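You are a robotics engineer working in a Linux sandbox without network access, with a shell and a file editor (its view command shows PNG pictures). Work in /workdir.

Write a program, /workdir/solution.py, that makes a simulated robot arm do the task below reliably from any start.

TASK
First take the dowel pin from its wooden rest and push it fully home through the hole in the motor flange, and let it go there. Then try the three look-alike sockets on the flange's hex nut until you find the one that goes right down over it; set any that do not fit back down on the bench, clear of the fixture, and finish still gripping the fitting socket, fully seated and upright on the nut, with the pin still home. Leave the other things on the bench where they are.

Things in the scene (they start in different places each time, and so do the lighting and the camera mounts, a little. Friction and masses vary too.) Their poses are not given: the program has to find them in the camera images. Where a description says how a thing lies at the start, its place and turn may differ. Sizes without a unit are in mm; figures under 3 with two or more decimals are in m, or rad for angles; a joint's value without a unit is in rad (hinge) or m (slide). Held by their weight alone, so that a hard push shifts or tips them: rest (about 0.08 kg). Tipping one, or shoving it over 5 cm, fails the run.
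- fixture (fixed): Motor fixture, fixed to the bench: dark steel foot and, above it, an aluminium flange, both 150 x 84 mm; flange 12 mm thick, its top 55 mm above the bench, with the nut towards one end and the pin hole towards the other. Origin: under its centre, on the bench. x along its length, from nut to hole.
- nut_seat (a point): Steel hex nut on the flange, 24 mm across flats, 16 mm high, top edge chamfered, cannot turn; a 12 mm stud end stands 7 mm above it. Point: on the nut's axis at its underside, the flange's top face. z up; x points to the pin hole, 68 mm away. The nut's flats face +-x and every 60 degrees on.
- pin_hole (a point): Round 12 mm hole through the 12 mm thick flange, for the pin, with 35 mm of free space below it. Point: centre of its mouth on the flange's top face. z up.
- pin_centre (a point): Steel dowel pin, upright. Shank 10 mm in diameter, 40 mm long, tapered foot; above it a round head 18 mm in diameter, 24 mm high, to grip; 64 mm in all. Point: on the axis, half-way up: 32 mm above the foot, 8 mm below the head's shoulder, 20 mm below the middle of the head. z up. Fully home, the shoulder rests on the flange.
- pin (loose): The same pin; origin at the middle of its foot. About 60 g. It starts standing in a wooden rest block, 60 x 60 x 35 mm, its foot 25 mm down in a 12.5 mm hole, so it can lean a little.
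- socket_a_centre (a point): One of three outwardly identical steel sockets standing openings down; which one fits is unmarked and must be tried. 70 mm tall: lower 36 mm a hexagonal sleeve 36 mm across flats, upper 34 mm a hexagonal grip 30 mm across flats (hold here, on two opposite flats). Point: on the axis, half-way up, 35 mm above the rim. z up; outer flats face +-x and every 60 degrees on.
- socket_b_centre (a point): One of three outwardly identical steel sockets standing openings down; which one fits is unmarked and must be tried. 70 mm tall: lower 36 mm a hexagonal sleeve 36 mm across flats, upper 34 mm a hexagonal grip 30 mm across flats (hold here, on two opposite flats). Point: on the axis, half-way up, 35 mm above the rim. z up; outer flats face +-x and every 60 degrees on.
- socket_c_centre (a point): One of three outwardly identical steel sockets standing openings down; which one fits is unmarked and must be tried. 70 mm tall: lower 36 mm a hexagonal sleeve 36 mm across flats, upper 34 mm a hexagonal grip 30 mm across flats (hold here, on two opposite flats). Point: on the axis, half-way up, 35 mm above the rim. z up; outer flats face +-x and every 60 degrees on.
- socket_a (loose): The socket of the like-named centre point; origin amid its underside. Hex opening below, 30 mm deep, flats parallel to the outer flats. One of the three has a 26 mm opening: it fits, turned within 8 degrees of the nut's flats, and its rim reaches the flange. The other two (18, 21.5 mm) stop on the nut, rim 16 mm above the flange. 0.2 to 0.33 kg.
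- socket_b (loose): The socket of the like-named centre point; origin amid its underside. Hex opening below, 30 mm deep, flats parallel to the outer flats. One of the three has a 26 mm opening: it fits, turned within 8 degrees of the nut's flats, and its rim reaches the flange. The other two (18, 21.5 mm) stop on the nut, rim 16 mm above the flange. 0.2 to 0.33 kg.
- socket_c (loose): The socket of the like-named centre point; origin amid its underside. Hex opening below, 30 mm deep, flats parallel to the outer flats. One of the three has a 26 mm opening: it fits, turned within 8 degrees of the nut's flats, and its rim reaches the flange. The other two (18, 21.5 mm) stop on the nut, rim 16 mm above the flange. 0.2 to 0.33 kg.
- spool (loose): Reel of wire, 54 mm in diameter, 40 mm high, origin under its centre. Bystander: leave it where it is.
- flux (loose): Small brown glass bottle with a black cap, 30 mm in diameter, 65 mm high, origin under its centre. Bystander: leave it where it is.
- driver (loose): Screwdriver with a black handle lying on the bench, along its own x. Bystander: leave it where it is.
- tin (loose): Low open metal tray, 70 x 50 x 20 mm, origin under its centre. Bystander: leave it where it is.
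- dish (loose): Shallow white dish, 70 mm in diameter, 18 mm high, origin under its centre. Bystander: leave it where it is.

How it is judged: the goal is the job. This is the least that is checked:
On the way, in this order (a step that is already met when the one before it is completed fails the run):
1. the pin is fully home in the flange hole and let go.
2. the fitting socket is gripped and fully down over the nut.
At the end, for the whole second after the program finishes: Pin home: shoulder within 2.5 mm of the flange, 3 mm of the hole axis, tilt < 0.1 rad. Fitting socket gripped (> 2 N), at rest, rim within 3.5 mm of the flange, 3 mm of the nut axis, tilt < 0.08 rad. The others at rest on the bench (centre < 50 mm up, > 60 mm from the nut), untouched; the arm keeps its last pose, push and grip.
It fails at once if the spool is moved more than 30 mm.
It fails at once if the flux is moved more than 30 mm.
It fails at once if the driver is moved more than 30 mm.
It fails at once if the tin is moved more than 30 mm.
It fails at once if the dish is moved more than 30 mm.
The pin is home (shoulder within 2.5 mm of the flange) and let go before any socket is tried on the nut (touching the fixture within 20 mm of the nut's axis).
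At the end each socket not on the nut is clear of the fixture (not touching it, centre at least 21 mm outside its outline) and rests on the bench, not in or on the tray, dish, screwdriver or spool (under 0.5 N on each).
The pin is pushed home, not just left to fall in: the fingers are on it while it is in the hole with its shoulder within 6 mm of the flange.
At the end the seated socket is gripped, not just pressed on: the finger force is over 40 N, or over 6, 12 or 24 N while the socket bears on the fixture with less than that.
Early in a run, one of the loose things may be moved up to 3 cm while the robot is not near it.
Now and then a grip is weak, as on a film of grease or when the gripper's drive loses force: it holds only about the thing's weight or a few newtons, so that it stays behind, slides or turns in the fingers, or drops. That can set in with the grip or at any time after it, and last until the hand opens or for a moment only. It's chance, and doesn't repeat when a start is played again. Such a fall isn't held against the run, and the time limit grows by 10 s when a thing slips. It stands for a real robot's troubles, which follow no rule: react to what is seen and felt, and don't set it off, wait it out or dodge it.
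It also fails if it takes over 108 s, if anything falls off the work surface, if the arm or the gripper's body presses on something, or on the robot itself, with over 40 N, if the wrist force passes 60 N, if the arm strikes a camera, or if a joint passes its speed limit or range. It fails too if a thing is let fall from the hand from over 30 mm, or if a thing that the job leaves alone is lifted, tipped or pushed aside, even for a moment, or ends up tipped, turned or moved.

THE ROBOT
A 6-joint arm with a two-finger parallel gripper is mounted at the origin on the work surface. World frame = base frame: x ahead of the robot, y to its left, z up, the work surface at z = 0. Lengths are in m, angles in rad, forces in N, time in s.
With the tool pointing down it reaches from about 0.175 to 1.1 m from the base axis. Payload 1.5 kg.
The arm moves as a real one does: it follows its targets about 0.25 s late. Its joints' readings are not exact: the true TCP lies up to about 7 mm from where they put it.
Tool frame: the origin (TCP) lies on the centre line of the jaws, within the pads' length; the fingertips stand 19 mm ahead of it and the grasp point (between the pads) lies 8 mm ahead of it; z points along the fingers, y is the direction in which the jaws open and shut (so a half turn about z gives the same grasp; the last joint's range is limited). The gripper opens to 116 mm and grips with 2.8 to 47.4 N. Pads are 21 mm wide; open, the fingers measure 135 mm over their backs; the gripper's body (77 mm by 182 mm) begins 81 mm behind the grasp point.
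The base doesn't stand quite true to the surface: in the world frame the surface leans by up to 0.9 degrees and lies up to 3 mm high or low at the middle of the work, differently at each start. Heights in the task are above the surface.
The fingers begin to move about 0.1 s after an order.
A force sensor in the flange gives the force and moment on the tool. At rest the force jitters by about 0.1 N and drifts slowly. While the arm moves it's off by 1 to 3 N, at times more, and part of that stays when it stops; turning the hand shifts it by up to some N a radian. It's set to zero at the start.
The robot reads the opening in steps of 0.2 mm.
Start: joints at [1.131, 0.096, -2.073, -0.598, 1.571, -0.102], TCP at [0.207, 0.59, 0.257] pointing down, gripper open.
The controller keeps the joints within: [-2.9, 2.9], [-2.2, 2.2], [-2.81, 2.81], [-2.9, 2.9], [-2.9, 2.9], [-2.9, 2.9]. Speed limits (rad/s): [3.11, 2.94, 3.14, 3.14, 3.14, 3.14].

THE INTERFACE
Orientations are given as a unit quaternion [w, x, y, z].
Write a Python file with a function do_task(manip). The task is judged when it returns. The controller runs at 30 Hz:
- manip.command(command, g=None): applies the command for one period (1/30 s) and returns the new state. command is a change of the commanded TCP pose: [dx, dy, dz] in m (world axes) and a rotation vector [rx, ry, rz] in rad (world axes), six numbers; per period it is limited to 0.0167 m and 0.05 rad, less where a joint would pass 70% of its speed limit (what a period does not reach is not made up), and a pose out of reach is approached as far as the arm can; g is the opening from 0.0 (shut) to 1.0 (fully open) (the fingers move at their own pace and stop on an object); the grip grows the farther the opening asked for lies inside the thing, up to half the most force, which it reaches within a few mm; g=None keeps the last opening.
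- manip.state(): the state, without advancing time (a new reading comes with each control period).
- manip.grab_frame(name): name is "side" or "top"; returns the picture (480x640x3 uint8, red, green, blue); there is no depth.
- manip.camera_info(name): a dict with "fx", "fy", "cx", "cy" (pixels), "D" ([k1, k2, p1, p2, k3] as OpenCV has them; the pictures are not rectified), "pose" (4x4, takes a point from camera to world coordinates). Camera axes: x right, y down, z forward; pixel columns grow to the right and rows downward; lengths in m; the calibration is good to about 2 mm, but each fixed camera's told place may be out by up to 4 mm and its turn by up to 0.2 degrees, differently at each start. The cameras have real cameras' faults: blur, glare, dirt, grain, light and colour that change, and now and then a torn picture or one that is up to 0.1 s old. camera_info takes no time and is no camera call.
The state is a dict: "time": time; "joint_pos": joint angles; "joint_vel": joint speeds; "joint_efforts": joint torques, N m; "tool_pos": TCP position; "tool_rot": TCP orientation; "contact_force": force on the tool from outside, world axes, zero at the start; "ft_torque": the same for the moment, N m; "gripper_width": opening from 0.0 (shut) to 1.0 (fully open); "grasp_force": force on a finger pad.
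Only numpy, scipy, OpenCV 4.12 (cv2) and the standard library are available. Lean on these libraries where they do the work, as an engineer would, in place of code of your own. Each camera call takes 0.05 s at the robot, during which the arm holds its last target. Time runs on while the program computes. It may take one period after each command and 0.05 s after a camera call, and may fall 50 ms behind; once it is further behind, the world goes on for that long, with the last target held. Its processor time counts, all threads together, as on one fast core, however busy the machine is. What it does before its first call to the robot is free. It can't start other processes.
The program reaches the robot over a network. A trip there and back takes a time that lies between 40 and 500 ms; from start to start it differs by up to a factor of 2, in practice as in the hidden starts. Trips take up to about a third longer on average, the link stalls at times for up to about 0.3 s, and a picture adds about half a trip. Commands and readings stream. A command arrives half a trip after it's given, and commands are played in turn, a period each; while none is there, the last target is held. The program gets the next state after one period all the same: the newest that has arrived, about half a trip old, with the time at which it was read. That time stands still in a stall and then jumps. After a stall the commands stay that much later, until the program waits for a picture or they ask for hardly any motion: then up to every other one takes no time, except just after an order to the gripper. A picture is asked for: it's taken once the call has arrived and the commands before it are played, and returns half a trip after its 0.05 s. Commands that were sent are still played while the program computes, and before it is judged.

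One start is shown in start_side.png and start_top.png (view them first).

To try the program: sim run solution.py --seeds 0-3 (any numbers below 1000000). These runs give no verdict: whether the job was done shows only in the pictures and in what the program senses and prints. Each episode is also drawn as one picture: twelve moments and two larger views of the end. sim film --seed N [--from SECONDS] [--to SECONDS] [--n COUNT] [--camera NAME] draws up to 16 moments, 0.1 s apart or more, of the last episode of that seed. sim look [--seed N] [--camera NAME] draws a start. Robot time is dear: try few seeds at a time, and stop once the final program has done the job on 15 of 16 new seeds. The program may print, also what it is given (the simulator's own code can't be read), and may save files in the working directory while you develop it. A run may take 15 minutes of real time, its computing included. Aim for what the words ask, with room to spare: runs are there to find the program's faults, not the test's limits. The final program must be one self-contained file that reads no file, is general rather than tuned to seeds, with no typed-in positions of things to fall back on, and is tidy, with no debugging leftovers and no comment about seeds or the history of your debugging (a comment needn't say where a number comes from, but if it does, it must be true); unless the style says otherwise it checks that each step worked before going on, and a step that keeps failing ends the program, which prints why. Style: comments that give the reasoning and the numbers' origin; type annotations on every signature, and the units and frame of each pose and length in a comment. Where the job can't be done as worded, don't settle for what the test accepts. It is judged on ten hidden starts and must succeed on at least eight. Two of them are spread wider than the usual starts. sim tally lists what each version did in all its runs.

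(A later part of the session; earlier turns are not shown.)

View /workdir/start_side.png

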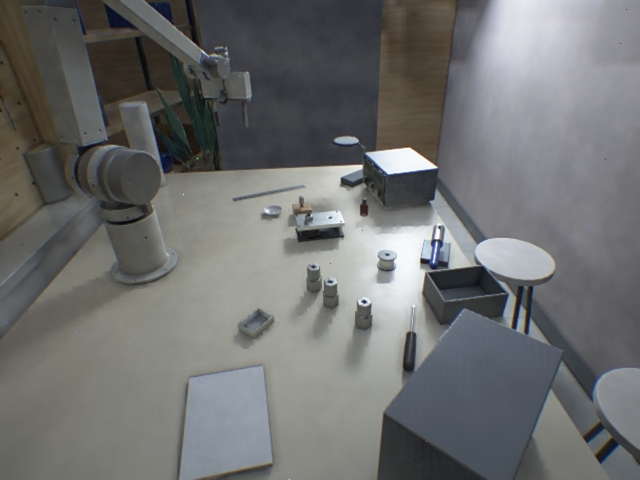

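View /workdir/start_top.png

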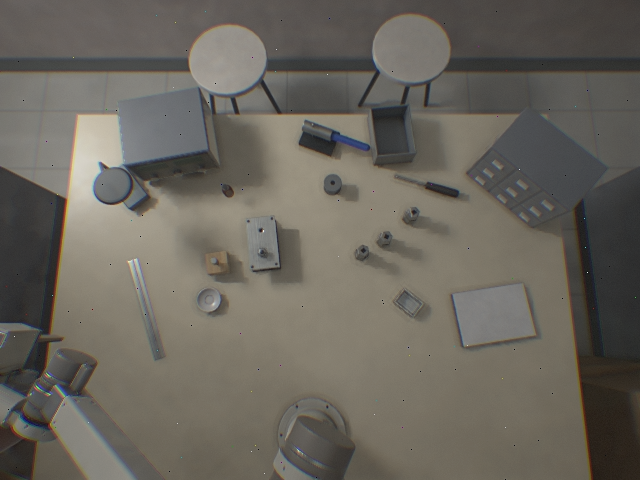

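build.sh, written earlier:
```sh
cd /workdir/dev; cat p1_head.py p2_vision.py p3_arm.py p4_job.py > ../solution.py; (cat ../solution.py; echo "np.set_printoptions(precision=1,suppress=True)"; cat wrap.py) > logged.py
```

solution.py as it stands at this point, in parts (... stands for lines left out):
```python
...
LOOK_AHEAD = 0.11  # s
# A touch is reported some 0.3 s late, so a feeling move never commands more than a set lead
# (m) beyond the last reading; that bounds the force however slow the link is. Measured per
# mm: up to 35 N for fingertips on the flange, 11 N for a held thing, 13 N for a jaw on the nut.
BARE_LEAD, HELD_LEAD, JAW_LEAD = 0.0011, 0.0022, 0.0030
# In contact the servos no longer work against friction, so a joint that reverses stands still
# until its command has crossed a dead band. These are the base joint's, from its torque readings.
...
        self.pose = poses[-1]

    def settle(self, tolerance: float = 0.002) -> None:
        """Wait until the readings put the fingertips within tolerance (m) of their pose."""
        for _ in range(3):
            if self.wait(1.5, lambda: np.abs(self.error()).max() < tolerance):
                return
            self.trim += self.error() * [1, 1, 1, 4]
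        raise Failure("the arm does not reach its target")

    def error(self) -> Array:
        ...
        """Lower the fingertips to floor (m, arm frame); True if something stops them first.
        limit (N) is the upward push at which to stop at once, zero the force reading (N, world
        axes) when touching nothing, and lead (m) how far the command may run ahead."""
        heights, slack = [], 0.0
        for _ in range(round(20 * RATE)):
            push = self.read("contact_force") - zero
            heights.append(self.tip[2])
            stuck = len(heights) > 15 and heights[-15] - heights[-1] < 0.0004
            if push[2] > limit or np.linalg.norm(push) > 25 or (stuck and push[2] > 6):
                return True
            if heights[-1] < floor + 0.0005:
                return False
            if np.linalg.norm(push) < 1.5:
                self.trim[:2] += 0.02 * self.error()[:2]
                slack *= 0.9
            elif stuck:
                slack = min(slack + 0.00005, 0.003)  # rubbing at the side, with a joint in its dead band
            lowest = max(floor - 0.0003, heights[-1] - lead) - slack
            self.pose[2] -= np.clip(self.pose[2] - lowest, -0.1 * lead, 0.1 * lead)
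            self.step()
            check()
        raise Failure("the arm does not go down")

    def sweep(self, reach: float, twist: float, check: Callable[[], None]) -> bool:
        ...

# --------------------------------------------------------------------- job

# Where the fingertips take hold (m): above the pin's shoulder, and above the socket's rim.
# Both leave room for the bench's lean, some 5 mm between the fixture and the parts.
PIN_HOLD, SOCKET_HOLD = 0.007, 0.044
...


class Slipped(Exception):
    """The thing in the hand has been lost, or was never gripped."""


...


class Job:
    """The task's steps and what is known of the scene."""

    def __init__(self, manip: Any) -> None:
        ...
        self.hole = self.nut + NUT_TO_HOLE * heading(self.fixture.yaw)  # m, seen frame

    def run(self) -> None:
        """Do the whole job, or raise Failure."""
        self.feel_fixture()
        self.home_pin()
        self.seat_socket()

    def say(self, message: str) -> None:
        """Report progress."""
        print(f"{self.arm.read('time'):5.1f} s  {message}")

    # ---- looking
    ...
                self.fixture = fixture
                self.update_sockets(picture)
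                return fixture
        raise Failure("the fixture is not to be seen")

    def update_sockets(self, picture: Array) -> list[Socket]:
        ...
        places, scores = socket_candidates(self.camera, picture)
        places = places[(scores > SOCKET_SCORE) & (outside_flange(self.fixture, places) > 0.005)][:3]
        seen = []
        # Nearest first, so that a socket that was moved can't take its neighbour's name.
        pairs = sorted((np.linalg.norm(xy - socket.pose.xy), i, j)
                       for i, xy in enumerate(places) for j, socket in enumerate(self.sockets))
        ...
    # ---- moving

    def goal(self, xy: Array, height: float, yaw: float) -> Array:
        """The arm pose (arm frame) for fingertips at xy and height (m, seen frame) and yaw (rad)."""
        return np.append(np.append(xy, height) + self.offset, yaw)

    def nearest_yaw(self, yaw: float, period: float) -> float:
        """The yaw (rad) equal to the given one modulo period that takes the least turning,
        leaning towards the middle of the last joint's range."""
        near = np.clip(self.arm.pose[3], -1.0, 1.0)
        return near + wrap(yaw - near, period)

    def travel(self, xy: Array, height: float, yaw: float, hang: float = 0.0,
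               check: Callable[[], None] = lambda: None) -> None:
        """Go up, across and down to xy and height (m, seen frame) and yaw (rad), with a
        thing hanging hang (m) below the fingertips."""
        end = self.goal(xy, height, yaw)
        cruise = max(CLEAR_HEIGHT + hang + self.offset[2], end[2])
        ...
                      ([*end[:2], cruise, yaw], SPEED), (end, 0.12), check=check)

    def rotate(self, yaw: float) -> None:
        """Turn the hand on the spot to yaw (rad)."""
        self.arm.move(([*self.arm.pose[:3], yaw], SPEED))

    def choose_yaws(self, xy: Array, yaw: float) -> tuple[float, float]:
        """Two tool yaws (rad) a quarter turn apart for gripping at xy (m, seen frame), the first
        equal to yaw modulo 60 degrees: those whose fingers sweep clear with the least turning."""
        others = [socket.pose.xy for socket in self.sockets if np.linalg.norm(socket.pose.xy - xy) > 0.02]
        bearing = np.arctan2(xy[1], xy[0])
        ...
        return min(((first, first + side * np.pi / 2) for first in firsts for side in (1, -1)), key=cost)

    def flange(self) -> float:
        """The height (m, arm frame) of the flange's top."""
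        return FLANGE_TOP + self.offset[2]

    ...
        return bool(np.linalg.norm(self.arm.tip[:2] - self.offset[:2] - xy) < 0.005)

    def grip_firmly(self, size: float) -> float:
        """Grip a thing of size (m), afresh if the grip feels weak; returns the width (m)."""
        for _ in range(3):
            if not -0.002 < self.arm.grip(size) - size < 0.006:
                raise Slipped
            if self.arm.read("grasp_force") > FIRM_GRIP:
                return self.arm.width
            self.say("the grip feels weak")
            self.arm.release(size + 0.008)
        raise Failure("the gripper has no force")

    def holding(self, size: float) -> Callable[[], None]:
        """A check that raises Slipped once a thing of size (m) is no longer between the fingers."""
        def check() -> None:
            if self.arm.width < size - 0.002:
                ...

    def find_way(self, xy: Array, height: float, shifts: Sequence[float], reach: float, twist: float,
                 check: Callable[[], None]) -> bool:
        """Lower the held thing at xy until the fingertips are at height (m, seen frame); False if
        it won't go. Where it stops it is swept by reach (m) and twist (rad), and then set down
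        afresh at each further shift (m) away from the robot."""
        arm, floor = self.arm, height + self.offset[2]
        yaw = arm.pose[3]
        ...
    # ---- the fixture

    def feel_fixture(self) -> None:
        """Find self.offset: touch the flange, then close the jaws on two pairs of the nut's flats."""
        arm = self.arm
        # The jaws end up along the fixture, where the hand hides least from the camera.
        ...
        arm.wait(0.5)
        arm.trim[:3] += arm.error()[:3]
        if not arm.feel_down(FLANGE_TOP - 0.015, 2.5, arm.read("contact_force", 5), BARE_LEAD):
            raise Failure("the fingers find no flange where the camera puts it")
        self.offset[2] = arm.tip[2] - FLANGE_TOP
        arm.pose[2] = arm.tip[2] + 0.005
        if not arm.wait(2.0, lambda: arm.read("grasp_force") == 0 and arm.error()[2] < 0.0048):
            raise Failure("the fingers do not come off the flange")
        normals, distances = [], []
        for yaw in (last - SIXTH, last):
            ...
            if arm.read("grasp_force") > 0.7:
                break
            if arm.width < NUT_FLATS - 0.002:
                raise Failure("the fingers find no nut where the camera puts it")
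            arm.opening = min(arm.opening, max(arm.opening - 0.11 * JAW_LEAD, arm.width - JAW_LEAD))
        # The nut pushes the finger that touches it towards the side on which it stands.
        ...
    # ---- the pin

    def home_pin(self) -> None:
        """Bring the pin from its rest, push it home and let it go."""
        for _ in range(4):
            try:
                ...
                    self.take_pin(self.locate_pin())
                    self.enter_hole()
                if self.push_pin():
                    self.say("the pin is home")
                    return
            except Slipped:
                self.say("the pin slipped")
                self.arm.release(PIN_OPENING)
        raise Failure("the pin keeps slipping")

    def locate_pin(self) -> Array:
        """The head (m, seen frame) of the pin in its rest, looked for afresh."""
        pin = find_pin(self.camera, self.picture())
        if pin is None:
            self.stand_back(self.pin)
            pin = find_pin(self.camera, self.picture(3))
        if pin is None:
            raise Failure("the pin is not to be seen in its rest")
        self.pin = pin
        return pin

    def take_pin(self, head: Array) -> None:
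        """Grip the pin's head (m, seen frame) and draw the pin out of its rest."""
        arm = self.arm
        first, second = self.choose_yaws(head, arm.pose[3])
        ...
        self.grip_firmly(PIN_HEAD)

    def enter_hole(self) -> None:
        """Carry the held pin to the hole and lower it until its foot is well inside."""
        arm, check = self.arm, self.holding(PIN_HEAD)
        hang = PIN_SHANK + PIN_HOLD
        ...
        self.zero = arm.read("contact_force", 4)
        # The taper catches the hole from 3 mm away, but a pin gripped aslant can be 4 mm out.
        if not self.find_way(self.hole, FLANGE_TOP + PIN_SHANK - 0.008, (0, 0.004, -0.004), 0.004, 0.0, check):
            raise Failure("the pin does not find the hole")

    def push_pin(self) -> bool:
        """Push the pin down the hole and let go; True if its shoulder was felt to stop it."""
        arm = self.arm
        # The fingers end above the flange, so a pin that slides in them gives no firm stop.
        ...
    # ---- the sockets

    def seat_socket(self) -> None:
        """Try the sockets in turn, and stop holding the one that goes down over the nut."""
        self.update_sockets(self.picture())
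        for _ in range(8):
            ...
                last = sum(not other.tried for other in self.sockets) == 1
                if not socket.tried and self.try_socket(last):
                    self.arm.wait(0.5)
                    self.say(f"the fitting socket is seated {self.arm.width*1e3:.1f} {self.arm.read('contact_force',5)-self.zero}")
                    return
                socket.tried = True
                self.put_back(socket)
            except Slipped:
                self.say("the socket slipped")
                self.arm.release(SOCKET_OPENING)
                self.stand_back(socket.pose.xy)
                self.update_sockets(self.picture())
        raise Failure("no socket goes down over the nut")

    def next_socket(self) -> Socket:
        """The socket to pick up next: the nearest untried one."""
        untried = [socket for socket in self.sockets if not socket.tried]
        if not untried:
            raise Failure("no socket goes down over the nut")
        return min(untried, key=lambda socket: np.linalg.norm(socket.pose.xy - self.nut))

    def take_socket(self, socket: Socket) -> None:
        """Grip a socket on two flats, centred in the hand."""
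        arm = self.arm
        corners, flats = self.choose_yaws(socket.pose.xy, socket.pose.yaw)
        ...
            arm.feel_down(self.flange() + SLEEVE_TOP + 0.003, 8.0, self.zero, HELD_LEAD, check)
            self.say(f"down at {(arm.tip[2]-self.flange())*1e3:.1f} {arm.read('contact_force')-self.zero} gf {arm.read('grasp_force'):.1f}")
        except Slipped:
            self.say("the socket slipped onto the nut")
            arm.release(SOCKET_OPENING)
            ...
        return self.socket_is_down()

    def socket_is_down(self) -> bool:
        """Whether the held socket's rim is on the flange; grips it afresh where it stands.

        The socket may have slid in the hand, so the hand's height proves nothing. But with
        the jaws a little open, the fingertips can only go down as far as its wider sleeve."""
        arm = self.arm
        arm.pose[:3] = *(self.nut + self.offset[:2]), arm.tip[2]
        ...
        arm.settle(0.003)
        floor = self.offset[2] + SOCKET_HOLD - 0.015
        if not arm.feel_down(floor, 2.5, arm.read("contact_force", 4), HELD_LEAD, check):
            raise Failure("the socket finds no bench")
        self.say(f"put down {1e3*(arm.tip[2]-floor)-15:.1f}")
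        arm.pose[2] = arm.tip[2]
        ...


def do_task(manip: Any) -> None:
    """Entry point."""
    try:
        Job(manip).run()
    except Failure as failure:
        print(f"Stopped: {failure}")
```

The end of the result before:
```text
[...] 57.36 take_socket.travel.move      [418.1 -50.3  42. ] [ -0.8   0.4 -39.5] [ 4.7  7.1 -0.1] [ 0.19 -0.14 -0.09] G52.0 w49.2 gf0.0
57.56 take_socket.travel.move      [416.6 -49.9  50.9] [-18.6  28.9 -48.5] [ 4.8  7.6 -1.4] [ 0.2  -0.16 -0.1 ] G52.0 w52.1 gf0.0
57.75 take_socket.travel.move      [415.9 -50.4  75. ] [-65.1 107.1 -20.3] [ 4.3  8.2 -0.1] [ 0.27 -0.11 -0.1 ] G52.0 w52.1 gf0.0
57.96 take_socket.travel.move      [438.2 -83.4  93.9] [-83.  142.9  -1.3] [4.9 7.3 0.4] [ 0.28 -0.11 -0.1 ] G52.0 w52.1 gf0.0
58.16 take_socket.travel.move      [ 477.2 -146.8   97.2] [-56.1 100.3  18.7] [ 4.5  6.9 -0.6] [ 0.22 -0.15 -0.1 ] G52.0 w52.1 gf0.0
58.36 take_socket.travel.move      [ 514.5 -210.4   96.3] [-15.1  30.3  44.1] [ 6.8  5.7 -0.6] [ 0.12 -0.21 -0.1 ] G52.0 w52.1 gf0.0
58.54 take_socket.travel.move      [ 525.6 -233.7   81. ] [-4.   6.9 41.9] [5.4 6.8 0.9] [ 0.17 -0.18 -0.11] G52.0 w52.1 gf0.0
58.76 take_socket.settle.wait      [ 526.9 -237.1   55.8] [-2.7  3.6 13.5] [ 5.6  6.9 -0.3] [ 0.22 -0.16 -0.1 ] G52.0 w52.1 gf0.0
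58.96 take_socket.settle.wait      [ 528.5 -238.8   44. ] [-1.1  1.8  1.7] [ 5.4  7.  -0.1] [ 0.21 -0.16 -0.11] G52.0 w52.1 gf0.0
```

```bash
cd /workdir; python3 - <<'E'
import re
p='dev/p3_arm.py'; s=open(p).read()
s=s.replace('''11 N for a held thing, 13 N for a jaw on the nut.
BARE_LEAD, HELD_LEAD, JAW_LEAD = 0.0011, 0.0022, 0.0030''','''11 N for a held thing, 20 N for a jaw on the nut.
BARE_LEAD, HELD_LEAD, JAW_LEAD = 0.0011, 0.0022, 0.0025
# Sideways the hand is some 3 N/mm stiff; giving way this fast stays stable with 0.5 s of delay.
GIVE = 0.0005  # m/s for each N''')
s=s.replace('''        """Wait until the readings put the fingertips within tolerance (m) of their pose."""
        for _ in range(3):
            if self.wait(1.5, lambda: np.abs(self.error()).max() < tolerance):
                return
            self.trim += self.error() * [1, 1, 1, 4]
''','''        """Wait until the readings put the fingertips within tolerance (m) of their pose,
        or as near as something under them allows."""
        for _ in range(3):
            if self.wait(1.5, lambda: np.abs(self.error()).max() < tolerance):
                return
            if self.read("contact_force")[2] > 8:  # N; the free reading in z stays within 4 N
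                self.pose[2] = self.tip[2]
                return
            self.trim += self.error() * [1, 1, 1, 4]
''')
a=s.index("        heights, slack = [], 0.0"); b=s.index("            lowest = max(")
s=s[:a]+'''        heights, slack = [], 0.0
        for _ in range(round(20 * RATE)):
            push = self.read("contact_force") - zero
            sideways = np.linalg.norm(push[:2])
            heights.append(self.tip[2])
            stuck = len(heights) > 15 and heights[-15] - heights[-1] < 0.0004
            # A lesser push counts once it has held for half a second, unless it may be mere rubbing.
            if push[2] > limit or sideways > 25 or (stuck and push[2] > 6 and sideways < 4):
                return True
            if heights[-1] < floor + 0.0005:
                return False
            if np.linalg.norm(push) < 1.5:
                self.trim[:2] += 0.02 * self.error()[:2]
                slack *= 0.9
            elif stuck:
                slack = min(slack + 0.00005, 0.003)  # rubbing at the side, with a joint in its dead band
            if sideways > 2:  # N, more than the reading drifts
                self.pose[:2] += GIVE / RATE * push[:2] * (1 - 2 / sideways)
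'''+s[b:]
open(p,'w').write(s)
E
cat > dev/p4_job.py <<'E'

# --------------------------------------------------------------------- job

# Where the fingertips take hold (m): above the pin's shoulder, and above the socket's rim.
# Both leave room for the bench's lean, some 5 mm between the fixture and the parts.
PIN_HOLD, SOCKET_HOLD = 0.007, 0.044
# Openings (m) for coming down around a thing whose place is known to a few mm, and
# around the nut, whose place may be out by 14 mm until it has been felt.
PIN_OPENING, SOCKET_OPENING, NUT_OPENING = 0.042, 0.052, 0.056
# Whatever hangs lowest travels at this height (m): the seated pin is the tallest thing
# in the way, at 79 mm, and rounded corners and sticking joints take the rest.
CLEAR_HEIGHT = 0.097
# Fingertips at this height (m, seen frame) are just above the sleeve of a socket that stands on
# top of the nut. A held socket that lets them get so low has therefore passed over the nut.
PASSING_HEIGHT = FLANGE_TOP + NUT_HEIGHT + SLEEVE_TOP + 0.001
SOCKET_SCORE = 0.38  # in sample pictures sockets scored 0.44 and up, all else 0.34 at most


class Slipped(Exception):
    """The thing in the hand has been lost, or was never gripped."""


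@dataclass
class Socket:
    """What is known of one socket (seen frame)."""
    pose: Pose                # where it last stood on the bench; yaw = a flat's normal
    sure: bool = True         # whether it can be trusted to stand there still
    home: Pose | None = None  # where it was first picked up; yaw = the tool's
    tried: bool = False


class Job:
    """The task's steps and what is known of the scene."""

    def __init__(self, manip: Any) -> None:
        self.manip = manip
        self.camera = Camera(manip.camera_info("top"))
        self.arm = Arm(manip)
        self.offset = np.zeros(3)  # arm frame less seen frame (m), felt at the nut
        self.zero = np.zeros(3)    # the force reading (N, world axes) with the load touching nothing
        self.fixture, picture = self.locate_fixture()                   # seen frame
        self.nut = self.fixture.xy + NUT_X * heading(self.fixture.yaw)  # m, seen frame
        self.hole = self.nut + NUT_TO_HOLE * heading(self.fixture.yaw)  # m, seen frame
        self.sockets: list[Socket] = []
        self.update_sockets(picture)
        for socket in self.sockets:
            socket.sure = False  # things may still be moved early in the run

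    def run(self) -> None:
        """Do the whole job, or raise Failure."""
        self.feel_fixture()
        self.home_pin()
        self.seat_socket()

    def say(self, message: str) -> None:
        """Report progress."""
        print(f"{self.arm.read('time'):5.1f} s  {message}")

    # ---- looking

    def picture(self, frames: int = 2) -> Array:
        """A cleaned picture from the top camera. The arm keeps its last command meanwhile."""
        return merge_frames([self.manip.grab_frame("top") for _ in range(frames)])

    def locate_fixture(self) -> tuple[Pose, Array]:
        """The fixture's pose (seen frame) and the picture that showed it."""
        for frames in (2, 4, 6):
            picture = self.picture(frames)
            fixture = find_fixture(self.camera, picture)
            if fixture is not None:
                return fixture, picture
        raise Failure("the fixture is not to be seen")

    def locate_pin(self) -> Array:
        """The head (m, seen frame) of the pin in its rest, looked for afresh."""
        pin = find_pin(self.camera, self.picture())
        if pin is None:
            self.stand_back()
            pin = find_pin(self.camera, self.picture(4))
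        if pin is None:
            raise Failure("the pin is not to be seen in its rest")
        return pin

    def update_sockets(self, picture: Array) -> None:
        """Bring up to date the sockets that the picture shows upright on the bench."""
        places, scores = socket_candidates(self.camera, picture)
        places = places[(scores > SOCKET_SCORE) & (outside_flange(self.fixture, places) > 0.005)][:3]
        free_places, free_sockets = set(range(len(places))), set(range(len(self.sockets)))
        # Nearest first, so that a socket that was moved can't take its neighbour's name.
        for distance, i, j in sorted((np.linalg.norm(places[i] - self.sockets[j].pose.xy), i, j)
                                     for i in free_places for j in free_sockets):
            socket = self.sockets[j]
            # A socket is moved by 30 mm at most, but one that was dropped can be anywhere.
            dropped = socket.home is not None and not socket.sure
            if i in free_places and j in free_sockets and (distance < 0.045 or dropped):
                free_places.remove(i)
                free_sockets.remove(j)
                socket.sure = True
                if distance > 0.0025 or dropped:
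                    socket.pose = fit_socket(self.camera, picture, places[i])
        for i in sorted(free_places)[:3 - len(self.sockets)]:
            self.sockets.append(Socket(fit_socket(self.camera, picture, places[i])))

    def stand_back(self) -> None:
        """Swing the empty hand to the nearer side of the base, out of the top camera's way."""
        x, y, _, yaw = self.arm.pose
        bearing = np.copysign(1.0, y)  # rad
        self.travel(0.35 * heading(bearing), 0.15, yaw + bearing - np.arctan2(y, x))
        self.arm.settle(0.01)

    # ---- moving and gripping

    def goal(self, xy: Array, height: float, yaw: float) -> Array:
        """The arm pose (arm frame) for fingertips at xy and height (m, seen frame) and yaw (rad)."""
        return np.append(np.append(xy, height) + self.offset, yaw)

    def flange(self) -> float:
        """The height (m, arm frame) of the flange's top."""
        return FLANGE_TOP + self.offset[2]

    def over(self, xy: Array) -> bool:
        """Whether the last reading has the hand over xy (m, seen frame)."""
        return bool(np.linalg.norm(self.arm.tip[:2] - self.offset[:2] - xy) < 0.008)

    def nearest_yaw(self, yaw: float, period: float) -> float:
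        """The yaw (rad) equal to the given one modulo period that takes the least turning,
        leaning towards the middle of the last joint's range."""
        near = np.clip(self.arm.pose[3], -1.0, 1.0)
        return near + wrap(yaw - near, period)

    def choose_yaws(self, xy: Array, yaw: float) -> tuple[float, float]:
        """Two tool yaws (rad) a quarter turn apart for gripping at xy (m, seen frame), the first
        equal to yaw modulo 60 degrees: those whose fingers sweep clear with the least turning."""
        others = [socket.pose.xy for socket in self.sockets if np.linalg.norm(socket.pose.xy - xy) > 0.02]
        bearing = np.arctan2(xy[1], xy[0])

        def cost(pair: tuple[float, float]) -> float:
            """Turning (rad), outweighed by any gap under 20 mm and by the last joint's range."""
            jaws = 0.031 * heading(np.linspace(*pair, 7) + np.pi / 2)  # m, the open fingers' middles
            fingers = xy + np.vstack([jaws, -jaws])
            gap = min([outside_flange(self.fixture, fingers).min()]
                      + [np.linalg.norm(fingers - other, axis=1).min() - 0.021 for other in others])
            # The last joint reaches 2.9 rad each way from the base's bearing; keep some in hand.
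            overreach = max(0, np.abs(np.array(pair) - bearing).max() - 2.2)
            return -300 * min(gap, 0.02) + abs(pair[0] - self.arm.pose[3]) + 0.3 * abs(pair[1]) + 20 * overreach

        firsts = self.nearest_yaw(yaw, SIXTH) + SIXTH * np.arange(-2, 3)
        return min(((first, first + side * np.pi / 2) for first in firsts for side in (1, -1)), key=cost)

    def travel(self, xy: Array, height: float, yaw: float, hang: float = 0.0,
               check: Callable[[], None] = lambda: None) -> None:
        """Go up, across and down to xy and height (m, seen frame) and yaw (rad), with a
        thing hanging hang (m) below the fingertips."""
        end = self.goal(xy, height, yaw)
        cruise = max(CLEAR_HEIGHT + hang + self.offset[2], end[2])
        start = self.arm.pose
        self.arm.move(([*start[:2], max(cruise, start[2]), start[3]], 0.15),
                      ([*end[:2], cruise, yaw], SPEED), (end, 0.12), check=check)

    def rotate(self, yaw: float) -> None:
        """Turn the hand on the spot to yaw (rad)."""
        self.arm.move(([*self.arm.pose[:3], yaw], SPEED))

    def tare(self, tolerance: float = 0.002) -> None:
        """Settle to within tolerance (m) and take self.zero, which every move shifts."""
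        self.arm.settle(tolerance)
        self.zero = self.arm.read("contact_force", 4)
        # An upward reading means that the load has slid down in the hand and is touching already.
        self.zero[2] = min(self.zero[2], 2.0)

    def grip_firmly(self, size: float) -> float:
        """Grip a thing of size (m), afresh if the grip feels weak; returns the width (m)."""
        for _ in range(3):
            if not -0.002 < self.arm.grip(size) - size < 0.006:
                raise Slipped
            if self.arm.read("grasp_force") > FIRM_GRIP:
                return self.arm.width
            self.say("the grip feels weak")
            self.arm.release(size + 0.008)
        raise Failure("the gripper has no force")

    def holding(self, size: float) -> Callable[[], None]:
        """A check that raises Slipped once a thing of size (m) is no longer between the fingers."""
        def check() -> None:
            if self.arm.width < size - 0.002:
                raise Slipped
        return check

    def find_way(self, xy: Array, height: float, shifts: Sequence[float], reach: float, twist: float,
                 check: Callable[[], None]) -> bool:
        """Lower the held thing at xy until the fingertips are at height (m, seen frame); False if
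        it won't go. Where it stops it is swept by reach (m) and twist (rad), and then set down
        afresh at each further shift (m) away from the robot."""
        arm, yaw = self.arm, self.arm.pose[3]

        def goes_down() -> bool:
            """Press with up to 14 N, well above what rubbing on a taper or chamfer takes."""
            return not arm.feel_down(height + self.offset[2], 14.0, self.zero, HELD_LEAD, check)

        def hop(pose: Array) -> None:
            """Lift the thing off, which frees the joints, and bring it over pose (arm frame)."""
            up = np.array([0, 0, 0.008, 0])
            pose[2] = arm.tip[2]
            arm.move((arm.pose + up, 0.06), (pose + up, 0.03), (pose + up / 2, 0.03), check=check)
            arm.settle(0.001)

        for attempt, shift in enumerate(shifts):
            if attempt:
                hop(self.goal(xy + shift * xy / np.linalg.norm(xy), height, yaw))
            if goes_down():
                return True
            if arm.sweep(reach, twist, check):
                dip = arm.pose.copy()
                if goes_down():
                    return True
                hop(dip)  # the hand lurches on as the friction lets go, and may have jammed
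                if goes_down():
                    return True
        return False

    # ---- the fixture

    def feel_fixture(self) -> None:
        """Find self.offset: touch the flange, then close the jaws on two pairs of the nut's flats."""
        arm = self.arm
        # The jaws end up along the fixture, where the hand hides least from the camera.
        last = self.nearest_yaw(self.fixture.yaw + np.pi / 2, np.pi)
        arm.opening = NUT_OPENING
        # The stated errors of arm, bench and lean add up to 12 mm in height.
        arm.move((self.goal(self.nut, 0.11, last - SIXTH), SPEED),
                 (self.goal(self.nut, FLANGE_TOP + 0.012, last - SIXTH), 0.12))
        arm.settle()
        arm.wait(0.5)
        arm.trim[:3] += arm.error()[:3]  # what is left of the servo error would eat up the small lead
        if not arm.feel_down(FLANGE_TOP - 0.015, 2.5, arm.read("contact_force", 5), BARE_LEAD):
            raise Failure("the fingers find no flange where the camera puts it")
        self.offset[2] = arm.tip[2] - FLANGE_TOP
        arm.pose[2] = arm.tip[2] + 0.005
        if not arm.wait(2.0, lambda: arm.read("grasp_force") == 0 and arm.error()[2] < 0.0048):
            raise Failure("the fingers do not come off the flange")
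        normals = heading(np.array([last - SIXTH, last]) + np.pi / 2)
        first = self.feel_nut(normals[0])
        centred = arm.pose[:2] + normals[0] * (first - normals[0] @ arm.pose[:2])
        arm.move(([*centred, arm.pose[2], last], SPEED))
        self.offset[:2] = np.linalg.solve(normals, [first, self.feel_nut(normals[1])]) - self.nut
        self.say(f"the nut is felt {np.round(1000 * self.offset, 1)} mm from where it was seen")

    def feel_nut(self, normal: Array) -> float:
        """Close the jaws along normal (unit, world axes) until one touches the nut, and open
        them again; returns the nut's position along normal (m, arm frame)."""
        arm = self.arm
        arm.opening = NUT_FLATS + 0.025  # no jaw touches yet if the nut is under 12 mm off centre
        while arm.read("grasp_force") < 0.7:
            if arm.width < NUT_FLATS - 0.002:
                raise Failure("the fingers find no nut where the camera puts it")
            arm.step()
            arm.opening = min(arm.opening, max(arm.opening - 0.12 * JAW_LEAD, arm.width - JAW_LEAD))
        # The nut pushes the finger that touches it towards the side on which it stands.
        before = np.mean([state["contact_force"] for state in arm.readings[-7:-2]], 0)
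        side = np.sign((arm.read("contact_force") - before)[:2] @ normal)
        distance = arm.tip[:2] @ normal + side * max(arm.width - NUT_FLATS, 0) / 2
        arm.opening = NUT_OPENING
        arm.step()  # sent at once, because the jaw goes on pressing until this order arrives
        return distance

    # ---- the pin

    def home_pin(self) -> None:
        """Bring the pin from its rest, push it home and let it go."""
        in_hole = False
        for _ in range(4):
            try:
                if in_hole:
                    self.regrip(self.hole, FLANGE_TOP + PIN_HOLD, PIN_HEAD)
                else:
                    self.take_pin(self.locate_pin())
                    self.enter_hole()
                if self.push_pin():
                    self.say("the pin is home")
                    return
                in_hole = True
            except Slipped:
                self.say("the pin slipped")
                in_hole = self.over(self.hole)
                self.arm.release(PIN_OPENING)
        raise Failure("the pin does not go home")

    def take_pin(self, head: Array) -> None:
        """Grip the pin's head (m, seen frame) and draw the pin out of its rest."""
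        arm = self.arm
        first, second = self.choose_yaws(head, arm.pose[3])
        arm.opening = PIN_OPENING
        self.travel(head, PIN_FOOT_AT_REST + PIN_SHANK + PIN_HOLD, first)
        # From here the arm hides none of the sockets, and it needs a moment to settle anyway.
        self.update_sockets(self.picture())
        arm.settle(0.0012)
        # Jaws centre a thing only in the direction in which they close, so grip both ways.
        arm.grip(PIN_HEAD)
        arm.release(PIN_OPENING)
        self.rotate(second)
        # An upright pin was measured to read 17.3 mm; more means that friction has locked it aslant.
        if self.grip_firmly(PIN_HEAD) > 0.0176:
            arm.release(PIN_HEAD + 0.004)
            arm.wait(0.1)
            self.grip_firmly(PIN_HEAD)
        # Slowly, so that the light rest is not dragged along.
        arm.move((arm.pose + [0, 0, 0.030, 0], 0.06), check=self.holding(PIN_HEAD))

    def regrip(self, xy: Array, height: float, size: float) -> None:
        """Bring the open hand down to xy and height (m, seen frame) and grip the thing of
        size (m) that it has lost there."""
        self.arm.move((self.goal(xy, height, self.arm.pose[3]), 0.08))
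        self.tare(0.0012)
        self.grip_firmly(size)

    def enter_hole(self) -> None:
        """Carry the held pin to the hole and lower it until its foot is well inside."""
        check, hang = self.holding(PIN_HEAD), PIN_SHANK + PIN_HOLD
        # The pin is least sure along the jaws, so turn them the way that the sweep goes.
        yaw = self.nearest_yaw(np.arctan2(self.hole[1], self.hole[0]), np.pi)
        self.travel(self.hole, FLANGE_TOP + hang + 0.007, yaw, hang, check)
        self.tare()
        # The taper catches the hole from 3 mm away, but a pin gripped aslant can be 4 mm out.
        if not self.find_way(self.hole, FLANGE_TOP + hang - 0.015, (0, 0.004, -0.004), 0.004, 0.0, check):
            raise Failure("the pin does not find the hole")

    def push_pin(self) -> bool:
        """Push the pin down the hole and let go; True if its shoulder was felt to stop it."""
        arm = self.arm
        # The fingers end above the flange, so a pin that slides in them gives no firm stop.
        firm = arm.feel_down(self.flange() + 0.001, 10.0, self.zero, HELD_LEAD, self.holding(PIN_HEAD))
        arm.pose[2] = arm.tip[2]
        arm.release(PIN_OPENING)
        return firm and arm.pose[2] < self.flange() + PIN_HOLD + 0.007

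    # ---- the sockets

    def seat_socket(self) -> None:
        """Try the sockets in turn, and stop holding the one that goes down over the nut."""
        self.update_sockets(self.picture())
        on_nut = False
        for _ in range(8):
            try:
                if on_nut:
                    self.regrip(self.nut, PASSING_HEIGHT + 0.003, SOCKET_FLATS)
                else:
                    socket = self.next_socket()
                    self.take_socket(socket)
                if (on_nut and self.socket_is_down()) or (not socket.tried and self.try_socket()):
                    self.arm.wait(0.5)
                    self.grip_firmly(SOCKET_FLATS)
                    self.say("the fitting socket is seated")
                    return
                self.say("this socket does not fit")
                socket.tried, on_nut = True, False
                self.put_back(socket)
            except Slipped:
                self.say("the socket slipped")
                on_nut = self.over(self.nut)
                self.arm.release(SOCKET_OPENING)
                if not on_nut:
                    socket.sure = False
                    self.stand_back()
                    self.update_sockets(self.picture())
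        raise Failure("no socket goes down over the nut")

    def next_socket(self) -> Socket:
        """The socket to pick up next: the nearest that is untried, or that has been
        dropped closer to the fixture than the task allows (21 mm, and some to spare)."""
        for _ in range(3):
            if len(self.sockets) == 3 and all(socket.tried for socket in self.sockets):
                self.say("the fitting socket must have missed the nut; trying again")
                for socket in self.sockets:
                    socket.tried = False
            waiting = [socket for socket in self.sockets if socket.sure
                       and (not socket.tried or outside_flange(self.fixture, socket.pose.xy) < 0.025)]
            if waiting:
                return min(waiting, key=lambda socket: np.linalg.norm(socket.pose.xy - self.nut))
            self.stand_back()
            self.update_sockets(self.picture(4))
        raise Failure("no untried socket is to be seen standing on the bench")

    def take_socket(self, socket: Socket) -> None:
        """Grip a socket on two flats, centred in the hand."""
        arm = self.arm
        corners, flats = self.choose_yaws(socket.pose.xy, socket.pose.yaw)
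        socket.home = socket.home or Pose(socket.pose.xy, flats)
        arm.opening = SOCKET_OPENING
        self.travel(socket.pose.xy, SOCKET_HOLD, corners)
        arm.settle(0.0012)
        # Closing just to the width over the corners centres it that way without turning it.
        arm.opening = SOCKET_FLATS / np.cos(SIXTH / 2)
        arm.wait(2.0, lambda: arm.width < arm.opening + 0.0008 or arm.squeezing())
        arm.release(SOCKET_OPENING)
        self.rotate(flats)
        # Pad friction can lock a socket askew. That shows as extra width, 0.3 mm a degree,
        # but not which way: try the same yaw again, then each side of it.
        square = SOCKET_FLATS - 0.0002  # m, the width read on a socket that lies square
        skew = np.radians((self.grip_firmly(SOCKET_FLATS) - square) / 0.0003)
        for side in (0, 1, -1):
            if arm.width < square + 0.0005:
                break
            arm.release(SOCKET_FLATS + 0.008)
            self.rotate(flats + side * skew)
            self.grip_firmly(SOCKET_FLATS)

    def try_socket(self) -> bool:
        """Lower the held socket onto the nut; True if it goes right down. Either way
        it is held afterwards."""
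        arm, check = self.arm, self.holding(SOCKET_FLATS)
        yaw = self.nearest_yaw(self.fixture.yaw + np.pi / 2, SIXTH)
        self.travel(self.nut, FLANGE_TOP + STUD_HEIGHT + SOCKET_HOLD + 0.002, yaw, SOCKET_HOLD, check)
        self.tare()
        # The chamfer catches the opening from 2 mm away; sweep before calling it a misfit.
        # The last socket ought to fit, so it is worth a wider search.
        last = sum(not socket.tried for socket in self.sockets) == 1
        if not self.find_way(self.nut, PASSING_HEIGHT, (0, 0.0025, -0.0025) if last else (0,), 0.002, 0.06, check):
            return False
        arm.feel_down(self.flange() + SLEEVE_TOP + 0.003, 8.0, self.zero, HELD_LEAD, check)
        return self.socket_is_down()

    def socket_is_down(self) -> bool:
        """Whether the held socket's rim is on the flange; grips it afresh where it stands.

        The socket may have slid in the hand, so the hand's height proves nothing. But with
        the jaws a little open, the fingertips can only go down as far as its wider sleeve."""
        arm = self.arm
        arm.pose[:3] = *(self.nut + self.offset[:2]), arm.tip[2]
        arm.release(SOCKET_FLATS + 0.003)
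        arm.wait(0.3)
        blocked = arm.feel_down(self.flange() + SLEEVE_TOP + 0.002, 2.5, arm.read("contact_force", 4), BARE_LEAD)
        if blocked:
            arm.move(([*arm.pose[:2], arm.tip[2] + SOCKET_HOLD - SLEEVE_TOP, arm.pose[3]], 0.05))
        arm.settle(0.0012)
        self.grip_firmly(SOCKET_FLATS)
        return not blocked

    def put_back(self, socket: Socket) -> None:
        """Stand the held socket where it first came from."""
        arm, check = self.arm, self.holding(SOCKET_FLATS)
        # Rise by more than the fingers overlap it before going sideways, so that
        # a socket that stays behind on the nut is noticed, not swept off.
        arm.move((arm.pose + [0, 0, SOCKET_TOP - SOCKET_HOLD + 0.012, 0], 0.12), check=check)
        arm.wait(1.0, lambda: arm.error()[2] < 0.002)
        check()
        self.travel(socket.home.xy, SOCKET_HOLD + 0.004, socket.home.yaw, SOCKET_HOLD, check)
        self.tare(0.003)
        if not arm.feel_down(self.offset[2] + SOCKET_HOLD - 0.015, 2.5, self.zero, HELD_LEAD, check):
            raise Failure("the socket finds no bench")
        arm.pose[2] = arm.tip[2]
        arm.release(SOCKET_FLATS + 0.016)
        socket.pose = Pose(socket.home.xy, socket.home.yaw + np.pi / 2)


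def do_task(manip: Any) -> None:
    """Entry point."""
    try:
        Job(manip).run()
    except Failure as failure:
        print(f"Stopped: {failure}")
E
sh dev/build.sh; python3 -c "import solution"; python3 -m pyflakes solution.py 2>&1 | head
```

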